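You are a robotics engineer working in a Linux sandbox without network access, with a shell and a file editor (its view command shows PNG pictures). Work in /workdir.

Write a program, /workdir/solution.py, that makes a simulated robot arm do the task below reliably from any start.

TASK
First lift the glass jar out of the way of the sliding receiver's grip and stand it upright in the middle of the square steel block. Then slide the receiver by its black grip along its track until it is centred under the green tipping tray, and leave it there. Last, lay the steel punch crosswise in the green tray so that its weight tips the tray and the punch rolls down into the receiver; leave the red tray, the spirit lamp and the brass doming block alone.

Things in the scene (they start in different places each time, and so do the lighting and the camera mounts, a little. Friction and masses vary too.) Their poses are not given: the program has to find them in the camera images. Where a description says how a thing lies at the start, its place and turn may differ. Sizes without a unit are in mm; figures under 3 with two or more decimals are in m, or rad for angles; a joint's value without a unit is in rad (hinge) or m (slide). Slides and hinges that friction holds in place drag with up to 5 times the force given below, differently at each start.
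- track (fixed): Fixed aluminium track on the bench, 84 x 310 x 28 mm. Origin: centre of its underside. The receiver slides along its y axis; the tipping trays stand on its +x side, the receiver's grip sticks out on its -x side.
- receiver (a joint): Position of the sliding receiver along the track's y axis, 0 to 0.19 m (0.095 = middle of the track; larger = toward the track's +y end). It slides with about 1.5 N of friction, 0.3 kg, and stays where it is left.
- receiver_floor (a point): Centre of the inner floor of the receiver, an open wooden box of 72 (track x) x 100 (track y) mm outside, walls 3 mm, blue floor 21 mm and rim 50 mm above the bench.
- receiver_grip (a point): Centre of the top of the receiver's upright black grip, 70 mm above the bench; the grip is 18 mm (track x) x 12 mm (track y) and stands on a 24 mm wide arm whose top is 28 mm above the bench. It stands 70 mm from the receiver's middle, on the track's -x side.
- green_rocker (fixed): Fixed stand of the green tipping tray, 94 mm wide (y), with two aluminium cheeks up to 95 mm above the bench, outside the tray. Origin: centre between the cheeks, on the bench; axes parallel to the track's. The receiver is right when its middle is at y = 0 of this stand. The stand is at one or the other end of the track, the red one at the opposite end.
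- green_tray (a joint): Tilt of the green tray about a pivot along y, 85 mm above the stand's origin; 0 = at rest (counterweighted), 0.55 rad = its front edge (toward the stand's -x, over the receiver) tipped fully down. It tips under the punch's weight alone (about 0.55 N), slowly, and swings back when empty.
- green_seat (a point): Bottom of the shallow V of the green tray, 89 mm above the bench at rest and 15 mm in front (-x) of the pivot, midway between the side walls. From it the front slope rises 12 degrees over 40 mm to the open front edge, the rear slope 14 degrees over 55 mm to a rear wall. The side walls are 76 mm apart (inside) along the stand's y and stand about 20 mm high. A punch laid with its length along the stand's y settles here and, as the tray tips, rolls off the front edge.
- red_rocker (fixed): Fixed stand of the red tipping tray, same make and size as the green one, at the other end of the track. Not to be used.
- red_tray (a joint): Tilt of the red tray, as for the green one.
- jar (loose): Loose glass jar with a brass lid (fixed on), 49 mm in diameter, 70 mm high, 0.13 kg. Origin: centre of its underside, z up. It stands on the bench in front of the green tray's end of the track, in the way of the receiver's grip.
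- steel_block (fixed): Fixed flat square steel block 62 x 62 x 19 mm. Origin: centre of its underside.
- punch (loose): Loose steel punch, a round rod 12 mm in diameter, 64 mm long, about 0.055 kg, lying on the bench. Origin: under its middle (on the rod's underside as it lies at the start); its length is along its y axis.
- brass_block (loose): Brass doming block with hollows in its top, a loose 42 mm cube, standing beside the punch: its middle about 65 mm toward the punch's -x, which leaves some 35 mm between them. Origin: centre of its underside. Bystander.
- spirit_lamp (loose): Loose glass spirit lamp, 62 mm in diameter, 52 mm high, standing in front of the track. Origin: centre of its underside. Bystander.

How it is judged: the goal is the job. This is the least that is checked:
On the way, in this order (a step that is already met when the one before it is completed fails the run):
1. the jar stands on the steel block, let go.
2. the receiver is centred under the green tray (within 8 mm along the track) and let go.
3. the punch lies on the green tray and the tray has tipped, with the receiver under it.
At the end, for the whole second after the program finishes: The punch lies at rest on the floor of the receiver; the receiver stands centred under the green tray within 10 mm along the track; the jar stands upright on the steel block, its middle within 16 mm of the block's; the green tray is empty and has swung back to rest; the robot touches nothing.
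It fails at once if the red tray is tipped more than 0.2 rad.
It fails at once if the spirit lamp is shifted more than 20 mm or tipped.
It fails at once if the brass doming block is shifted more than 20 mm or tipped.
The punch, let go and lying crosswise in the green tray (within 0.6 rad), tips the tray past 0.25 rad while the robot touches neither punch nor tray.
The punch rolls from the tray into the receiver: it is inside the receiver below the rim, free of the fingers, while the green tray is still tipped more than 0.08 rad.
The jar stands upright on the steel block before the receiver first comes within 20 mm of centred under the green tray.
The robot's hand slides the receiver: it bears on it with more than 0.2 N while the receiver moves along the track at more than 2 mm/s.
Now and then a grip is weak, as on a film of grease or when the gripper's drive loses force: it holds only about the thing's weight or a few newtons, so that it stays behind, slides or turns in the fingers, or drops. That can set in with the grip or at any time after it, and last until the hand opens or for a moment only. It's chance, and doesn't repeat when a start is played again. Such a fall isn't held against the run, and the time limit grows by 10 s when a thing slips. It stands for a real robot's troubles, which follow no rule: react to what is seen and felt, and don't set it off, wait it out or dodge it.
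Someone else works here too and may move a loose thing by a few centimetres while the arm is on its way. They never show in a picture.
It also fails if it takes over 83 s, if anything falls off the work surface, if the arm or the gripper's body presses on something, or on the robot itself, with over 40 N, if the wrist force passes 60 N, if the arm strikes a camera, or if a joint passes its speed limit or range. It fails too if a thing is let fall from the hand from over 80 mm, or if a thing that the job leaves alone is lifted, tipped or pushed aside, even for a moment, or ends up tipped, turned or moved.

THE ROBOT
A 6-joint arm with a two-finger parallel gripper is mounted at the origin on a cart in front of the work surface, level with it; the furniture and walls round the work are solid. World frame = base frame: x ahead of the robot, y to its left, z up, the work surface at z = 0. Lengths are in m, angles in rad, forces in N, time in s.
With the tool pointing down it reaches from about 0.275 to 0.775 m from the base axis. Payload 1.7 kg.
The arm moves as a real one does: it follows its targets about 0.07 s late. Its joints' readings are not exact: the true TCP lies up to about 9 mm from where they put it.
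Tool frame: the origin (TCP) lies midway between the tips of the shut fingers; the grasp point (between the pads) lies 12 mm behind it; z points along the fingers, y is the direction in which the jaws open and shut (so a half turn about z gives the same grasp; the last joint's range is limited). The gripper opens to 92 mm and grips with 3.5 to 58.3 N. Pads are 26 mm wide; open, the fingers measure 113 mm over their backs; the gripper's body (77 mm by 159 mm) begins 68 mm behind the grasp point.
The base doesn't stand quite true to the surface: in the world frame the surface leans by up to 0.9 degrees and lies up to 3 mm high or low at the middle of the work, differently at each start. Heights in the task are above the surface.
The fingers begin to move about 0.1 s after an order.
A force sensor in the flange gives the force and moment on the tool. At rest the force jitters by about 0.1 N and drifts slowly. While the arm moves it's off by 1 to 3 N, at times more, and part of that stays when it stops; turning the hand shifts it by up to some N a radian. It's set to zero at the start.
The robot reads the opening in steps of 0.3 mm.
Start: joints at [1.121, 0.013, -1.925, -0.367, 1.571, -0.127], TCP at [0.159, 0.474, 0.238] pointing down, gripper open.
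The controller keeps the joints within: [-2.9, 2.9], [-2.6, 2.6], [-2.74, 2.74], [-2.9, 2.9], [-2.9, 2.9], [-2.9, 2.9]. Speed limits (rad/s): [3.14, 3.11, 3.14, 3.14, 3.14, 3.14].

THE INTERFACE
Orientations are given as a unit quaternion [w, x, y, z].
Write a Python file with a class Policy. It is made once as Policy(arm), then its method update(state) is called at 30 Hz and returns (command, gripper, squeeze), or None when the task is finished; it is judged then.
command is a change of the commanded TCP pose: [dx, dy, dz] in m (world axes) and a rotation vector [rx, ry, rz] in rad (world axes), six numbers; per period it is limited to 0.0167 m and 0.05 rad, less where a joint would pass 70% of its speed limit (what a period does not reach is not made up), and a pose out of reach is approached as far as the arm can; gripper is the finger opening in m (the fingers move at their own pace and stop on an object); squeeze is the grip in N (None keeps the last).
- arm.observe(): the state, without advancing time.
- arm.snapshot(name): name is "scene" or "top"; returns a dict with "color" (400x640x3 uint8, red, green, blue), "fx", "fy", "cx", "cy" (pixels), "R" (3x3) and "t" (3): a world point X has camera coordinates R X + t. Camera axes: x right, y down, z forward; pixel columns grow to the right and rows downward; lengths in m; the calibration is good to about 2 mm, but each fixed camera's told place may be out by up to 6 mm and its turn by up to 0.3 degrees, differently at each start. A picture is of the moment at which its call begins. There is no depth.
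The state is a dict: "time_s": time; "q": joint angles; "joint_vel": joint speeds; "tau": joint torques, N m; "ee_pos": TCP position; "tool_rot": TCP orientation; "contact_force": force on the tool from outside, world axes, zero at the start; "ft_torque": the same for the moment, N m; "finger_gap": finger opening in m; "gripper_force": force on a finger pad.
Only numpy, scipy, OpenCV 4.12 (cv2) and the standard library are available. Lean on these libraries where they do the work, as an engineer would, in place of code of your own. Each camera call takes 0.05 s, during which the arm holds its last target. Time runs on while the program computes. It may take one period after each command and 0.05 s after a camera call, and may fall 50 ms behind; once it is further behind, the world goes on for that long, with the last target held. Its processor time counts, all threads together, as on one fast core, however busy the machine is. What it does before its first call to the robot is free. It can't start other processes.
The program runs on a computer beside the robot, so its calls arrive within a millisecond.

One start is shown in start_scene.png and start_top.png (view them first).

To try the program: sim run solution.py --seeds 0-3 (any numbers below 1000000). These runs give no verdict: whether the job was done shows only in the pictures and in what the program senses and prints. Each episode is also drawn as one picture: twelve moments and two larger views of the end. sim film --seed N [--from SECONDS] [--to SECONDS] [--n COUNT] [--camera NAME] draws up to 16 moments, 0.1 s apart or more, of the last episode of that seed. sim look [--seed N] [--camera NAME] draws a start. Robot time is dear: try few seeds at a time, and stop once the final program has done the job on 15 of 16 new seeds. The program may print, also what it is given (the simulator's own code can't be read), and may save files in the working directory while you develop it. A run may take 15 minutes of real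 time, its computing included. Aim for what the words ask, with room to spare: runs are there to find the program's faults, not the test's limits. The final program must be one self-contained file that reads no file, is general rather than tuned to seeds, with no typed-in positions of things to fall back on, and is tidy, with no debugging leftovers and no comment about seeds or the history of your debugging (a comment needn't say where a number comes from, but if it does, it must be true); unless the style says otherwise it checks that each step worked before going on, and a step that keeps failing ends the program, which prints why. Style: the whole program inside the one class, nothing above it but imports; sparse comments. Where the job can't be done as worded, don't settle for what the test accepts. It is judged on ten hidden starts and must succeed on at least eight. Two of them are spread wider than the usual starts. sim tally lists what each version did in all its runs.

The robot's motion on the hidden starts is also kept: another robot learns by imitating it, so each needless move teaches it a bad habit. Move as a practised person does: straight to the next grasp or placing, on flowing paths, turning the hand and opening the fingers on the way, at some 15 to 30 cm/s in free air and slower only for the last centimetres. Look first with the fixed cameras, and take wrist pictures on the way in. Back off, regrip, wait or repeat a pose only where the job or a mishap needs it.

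View /workdir/start_scene.png

View /workdir/start_top.png

```bash
cd /workdir; ls -la; sim --help; sim run --help; sim look --help; sim film --help; nproc; python3 -c "import cv2,scipy,numpy;print(cv2.__version__,scipy.__version__,numpy.__version__)"
```

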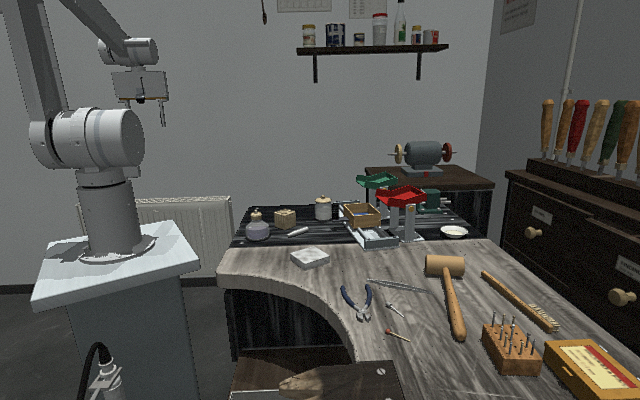

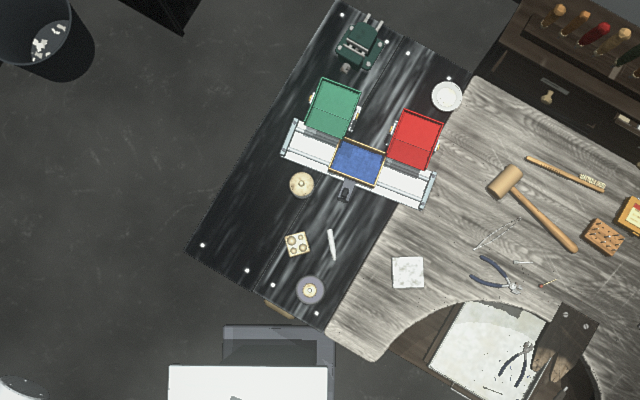

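```text
total 908
drwxr-xr-x  3 agent agent   4096 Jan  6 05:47 .
drwxr-xr-x 23 root  root    4096 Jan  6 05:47 ..
drwxr-xr-x  2 agent agent   4096 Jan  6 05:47 pics
-rw-r--r--  1 agent agent 475164 Jan  1  1970 start_scene.png
-rw-r--r--  1 agent agent 436750 Jan  1  1970 start_top.png
usage: sim [-h] {run,look,film,tally} ...

positional arguments:
  {run,look,film,tally}

options:
  -h, --help            show this help message and exit
usage: sim run [-h] [--seeds SEEDS] [--film] program

positional arguments:
  program

options:
  -h, --help     show this help message and exit
  --seeds SEEDS
  --film
usage: sim look [-h] [--seed SEED] [--camera CAMERA]

options:
  -h, --help       show this help message and exit
  --seed SEED
  --camera CAMERA
usage: sim film [-h] [--seed SEED] [--from START] [--to STOP] [--n N]
                [--camera CAMERA]

options:
  -h, --help       show this help message and exit
  --seed SEED
  --from START
  --to STOP
  --n N
  --camera CAMERA
4
4.12.0 1.16.1 2.3.5
```

```bash
cd /workdir; ls pics; sim tally; time sim look --seed 1; sim look --seed 2 --camera top; ls -la pics
```

```text
no runs yet
picture: /workdir/pics/look_1.png
picture: /workdir/pics/look_2.png
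total 900
drwxr-xr-x 2 agent agent   4096 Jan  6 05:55 .
drwxr-xr-x 3 agent agent   4096 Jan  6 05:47 ..
-rw-r--r-- 1 agent agent 460291 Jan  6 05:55 look_1.png
-rw-r--r-- 1 agent agent 447401 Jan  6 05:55 look_2.png

real	0m4.955s
user	0m0.034s
sys	0m0.004s
```

View /workdir/pics/look_1.png

View /workdir/pics/look_2.png

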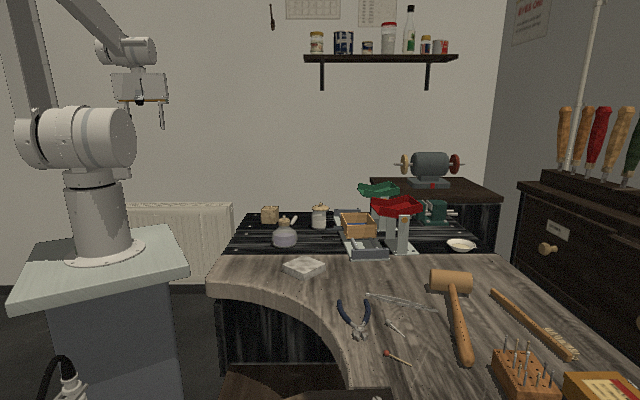

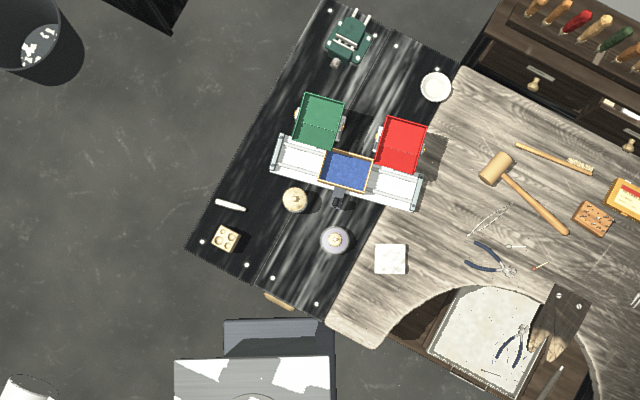

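```bash
cd /workdir; mkdir -p data; cat > cap.py <<'E'
import numpy as np, pickle, time, os
class Policy:
    def __init__(s, arm):
        d={'state':arm.observe()}
        for n in('top','scene'):
            d[n]=arm.snapshot(n); d[n+'2']=arm.snapshot(n)
        f='/workdir/data/cap_%d.pkl'%(abs(d['top']['t'][0])*1e9%1e6)
        pickle.dump(d,open(f,'wb')); print('FILE',f)
    def update(s,st): return None
E
time sim run cap.py --seeds 0-11 | tee cap.log; ls data pics
```

```text
seed 0: ran (1.5 s)
  peaks (forces smoothed over 0.04 s; joint_speed as a share of its limit): {'wrist_N': 0.01, 'joint_speed': 0.0}
  printed:
    FILE /workdir/data/cap_252655.pkl
seed 1: ran (1.5 s)
  peaks (forces smoothed over 0.04 s; joint_speed as a share of its limit): {'wrist_N': 0.03, 'joint_speed': 0.0}
  printed:
    FILE /workdir/data/cap_406178.pkl
seed 2: ran (1.5 s)
  peaks (forces smoothed over 0.04 s; joint_speed as a share of its limit): {'wrist_N': 0.01, 'joint_speed': 0.0}
  printed:
    FILE /workdir/data/cap_763963.pkl
seed 3: ran (1.5 s)
  peaks (forces smoothed over 0.04 s; joint_speed as a share of its limit): {'wrist_N': 0.02, 'joint_speed': 0.0}
  printed:
    FILE /workdir/data/cap_452845.pkl
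seed 4: ran (1.5 s)
  peaks (forces smoothed over 0.04 s; joint_speed as a share of its limit): {'wrist_N': 0.04, 'joint_speed': 0.0}
  printed:
    FILE /workdir/data/cap_870207.pkl
seed 5: ran (1.5 s)
  peaks (forces smoothed over 0.04 s; joint_speed as a share of its limit): {'wrist_N': 0.03, 'joint_speed': 0.0}
  printed:
    FILE /workdir/data/cap_734039.pkl
seed 6: ran (1.5 s)
  peaks (forces smoothed over 0.04 s; joint_speed as a share of its limit): {'wrist_N': 0.03, 'joint_speed': 0.0}
  printed:
    FILE /workdir/data/cap_38153.pkl
seed 7: ran (1.5 s)
  peaks (forces smoothed over 0.04 s; joint_speed as a share of its limit): {'wrist_N': 0.03, 'joint_speed': 0.0}
  printed:
    FILE /workdir/data/cap_509536.pkl
seed 8: ran (1.5 s)
  peaks (forces smoothed over 0.04 s; joint_speed as a share of its limit): {'wrist_N': 0.01, 'joint_speed': 0.0}
  printed:
    FILE /workdir/data/cap_850815.pkl
seed 9: ran (1.5 s)
  peaks (forces smoothed over 0.04 s; joint_speed as a share of its limit): {'wrist_N': 0.03, 'joint_speed': 0.0}
  printed:
    FILE /workdir/data/cap_541600.pkl
seed 10: ran (1.5 s)
  peaks (forces smoothed over 0.04 s; joint_speed as a share of its limit): {'wrist_N': 0.03, 'joint_speed': 0.0}
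  printed:
    FILE /workdir/data/cap_678701.pkl
seed 11: ran (1.5 s)
  peaks (forces smoothed over 0.04 s; joint_speed as a share of its limit): {'wrist_N': 0.02, 'joint_speed': 0.0}
  printed:
    FILE /workdir/data/cap_180147.pkl
12 run
data:
cap_180147.pkl
cap_252655.pkl
cap_38153.pkl
cap_406178.pkl
cap_452845.pkl
cap_509536.pkl
cap_541600.pkl
cap_678701.pkl
cap_734039.pkl
cap_763963.pkl
cap_850815.pkl
cap_870207.pkl

pics:
look_1.png
look_2.png

real	0m15.462s
user	0m0.037s
sys	0m0.000s
```

```bash
cd /workdir; cat > ren.py <<'E'
import re,sys,os
for l in open(sys.argv[1]):
    m=re.match(r'seed (\d+)',l)
    if m: s=m.group(1)
    m=re.search(r'FILE (\S+)',l)
    if m and os.path.exists(m.group(1)): os.rename(m.group(1),'data/%s%s.pkl'%(sys.argv[2],s))
E
python3 ren.py cap.log s; ls data; python3 - <<'E'
import pickle,numpy as np,cv2
np.set_printoptions(precision=4,suppress=True)
T=[];S=[]
for s in range(12):
    d=pickle.load(open(f'data/s{s}.pkl','rb'))
    if s==0: print(d['state'])
    for n in('top','scene'):
        c=d[n];R=np.array(c['R']);print(s,n,c['fx'],c['fy'],c['cx'],c['cy'],-R.T@c['t'],R[2], (c['color'].astype(float)-d[n+'2']['color']).std()/1.414)
    T.append(cv2.resize(d['top']['color'][30:350,170:490,::-1],None,fx=1.5,fy=1.5,interpolation=cv2.INTER_CUBIC))
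    S.append(cv2.resize(d['scene']['color'][150:310,190:490,::-1],None,fx=2,fy=2,interpolation=cv2.INTER_CUBIC))
cv2.imwrite('pics/T.png',np.vstack([np.hstack(T[i:i+4]) for i in(0,4,8)]))
cv2.imwrite('pics/S.png',np.vstack([np.hstack(S[i:i+3]) for i in(0,3,6,9)]))
E
```

View /workdir/pics/T.png

View /workdir/pics/S.png

```text
s0.pkl
s1.pkl
s10.pkl
s11.pkl
s2.pkl
s3.pkl
s4.pkl
s5.pkl
s6.pkl
s7.pkl
s8.pkl
s9.pkl
{'time_s': 0.0, 'q': array([ 1.1212,  0.0133, -1.926 , -0.3672,  1.5708, -0.1268]), 'joint_vel': array([ 0.0005, -0.0002, -0.0011, -0.0003, -0.0008,  0.0002]), 'tau': array([ -0.0148, -17.3588,  13.1234,  -3.1902,  -0.0063,   0.0052]), 'ee_pos': array([0.1585, 0.4739, 0.238 ]), 'tool_rot': array([ 0.0003,  0.8115,  0.5843, -0.0006]), 'contact_force': array([0., 0., 0.]), 'ft_torque': array([-0.0001, -0.0012,  0.0007]), 'gripper_force': 0.0, 'finger_gap': 0.091924}
0 top 680.7109141549348 680.7109141549348 323.39671132743587 210.57377572773657 [ 0.3502 -0.1526  1.3938] [ 0.085   0.0068 -0.9964] 1.391030336909467
0 scene 348.6084856022054 348.6084856022054 318.33214881720534 206.3441152369135 [ 0.0314 -0.8962  0.3072] [ 0.4733  0.8419 -0.2594] 2.9066586880114804
1 top 680.7109141549348 680.7109141549348 323.39671132743587 210.57377572773657 [ 0.3668 -0.1505  1.3875] [ 0.0483 -0.0074 -0.9988] 1.4870188480384487
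1 scene 348.6084856022054 348.6084856022054 318.33214881720534 206.3441152369135 [ 0.0514 -0.8749  0.3186] [ 0.4823  0.8302 -0.2796] 3.295581367819648
2 top 680.7109141549348 680.7109141549348 323.39671132743587 210.57377572773657 [ 0.3321 -0.1739  1.4144] [ 0.085   0.0132 -0.9963] 1.4063546251424313
2 scene 348.6084856022054 348.6084856022054 318.33214881720534 206.3441152369135 [ 0.0259 -0.8971  0.3097] [ 0.4812  0.8338 -0.2706] 3.196713387495882
3 top 680.7109141549348 680.7109141549348 323.39671132743587 210.57377572773657 [ 0.3302 -0.1656  1.4062] [ 0.0833  0.0068 -0.9965] 1.4918494182894957
3 scene 348.6084856022054 348.6084856022054 318.33214881720534 206.3441152369135 [ 0.0315 -0.8836  0.3116] [ 0.4696  0.8437 -0.26  ] 3.200704236250208
4 top 680.7109141549348 680.7109141549348 323.39671132743587 210.57377572773657 [ 0.364  -0.1497  1.3869] [ 0.0785 -0.0113 -0.9968] 1.5841776892205781
4 scene 348.6084856022054 348.6084856022054 318.33214881720534 206.3441152369135 [ 0.0457 -0.8705  0.3433] [ 0.4781  0.8206 -0.313 ] 3.2136423901811217
5 top 680.7109141549348 680.7109141549348 323.39671132743587 210.57377572773657 [ 0.3266 -0.1714  1.4122] [ 0.093   0.0089 -0.9956] 1.662831056714456
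5 scene 348.6084856022054 348.6084856022054 318.33214881720534 206.3441152369135 [ 0.0383 -0.8699  0.3019] [ 0.4996  0.8334 -0.2363] 3.291870966006409
6 top 680.7109141549348 680.7109141549348 323.39671132743587 210.57377572773657 [ 0.3491 -0.1756  1.4175] [ 0.069   0.0072 -0.9976] 1.5552263303232727
6 scene 348.6084856022054 348.6084856022054 318.33214881720534 206.3441152369135 [ 0.0527 -0.8666  0.3407] [ 0.4759  0.8329 -0.2826] 3.169422341738312
7 top 680.7109141549348 680.7109141549348 323.39671132743587 210.57377572773657 [ 0.3412 -0.1595  1.384 ] [ 0.0742 -0.0152 -0.9971] 1.5589151009655915
7 scene 348.6084856022054 348.6084856022054 318.33214881720534 206.3441152369135 [ 0.0153 -0.8906  0.2969] [ 0.5137  0.8275 -0.2264] 3.089452355260471
8 top 680.7109141549348 680.7109141549348 323.39671132743587 210.57377572773657 [ 0.3324 -0.145   1.4053] [ 0.0919 -0.0158 -0.9956] 1.5885261875203853
8 scene 348.6084856022054 348.6084856022054 318.33214881720534 206.3441152369135 [ 0.0182 -0.8737  0.3336] [ 0.5153  0.8119 -0.2744] 2.998817450958167
9 top 680.7109141549348 680.7109141549348 323.39671132743587 210.57377572773657 [ 0.338  -0.1505  1.4108] [ 0.0865  0.0082 -0.9962] 1.5574395462169588
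9 scene 348.6084856022054 348.6084856022054 318.33214881720534 206.3441152369135 [ 0.0311 -0.8597  0.3183] [ 0.4897  0.8317 -0.2618] 3.145775899331557
10 top 680.7109141549348 680.7109141549348 323.39671132743587 210.57377572773657 [ 0.3533 -0.165   1.4195] [ 0.0684 -0.0084 -0.9976] 1.4817319887047313
10 scene 348.6084856022054 348.6084856022054 318.33214881720534 206.3441152369135 [ 0.0214 -0.8742  0.3113] [ 0.5078  0.819  -0.2671] 3.09071421728872
11 top 680.7109141549348 680.7109141549348 323.39671132743587 210.57377572773657 [ 0.3191 -0.1479  1.3809] [ 0.109 -0.004 -0.994] 1.3871587293702263
11 scene 348.6084856022054 348.6084856022054 318.33214881720534 206.3441152369135 [ 0.0167 -0.8682  0.3297] [ 0.4833  0.8269 -0.2874] 3.5308558146557854
```

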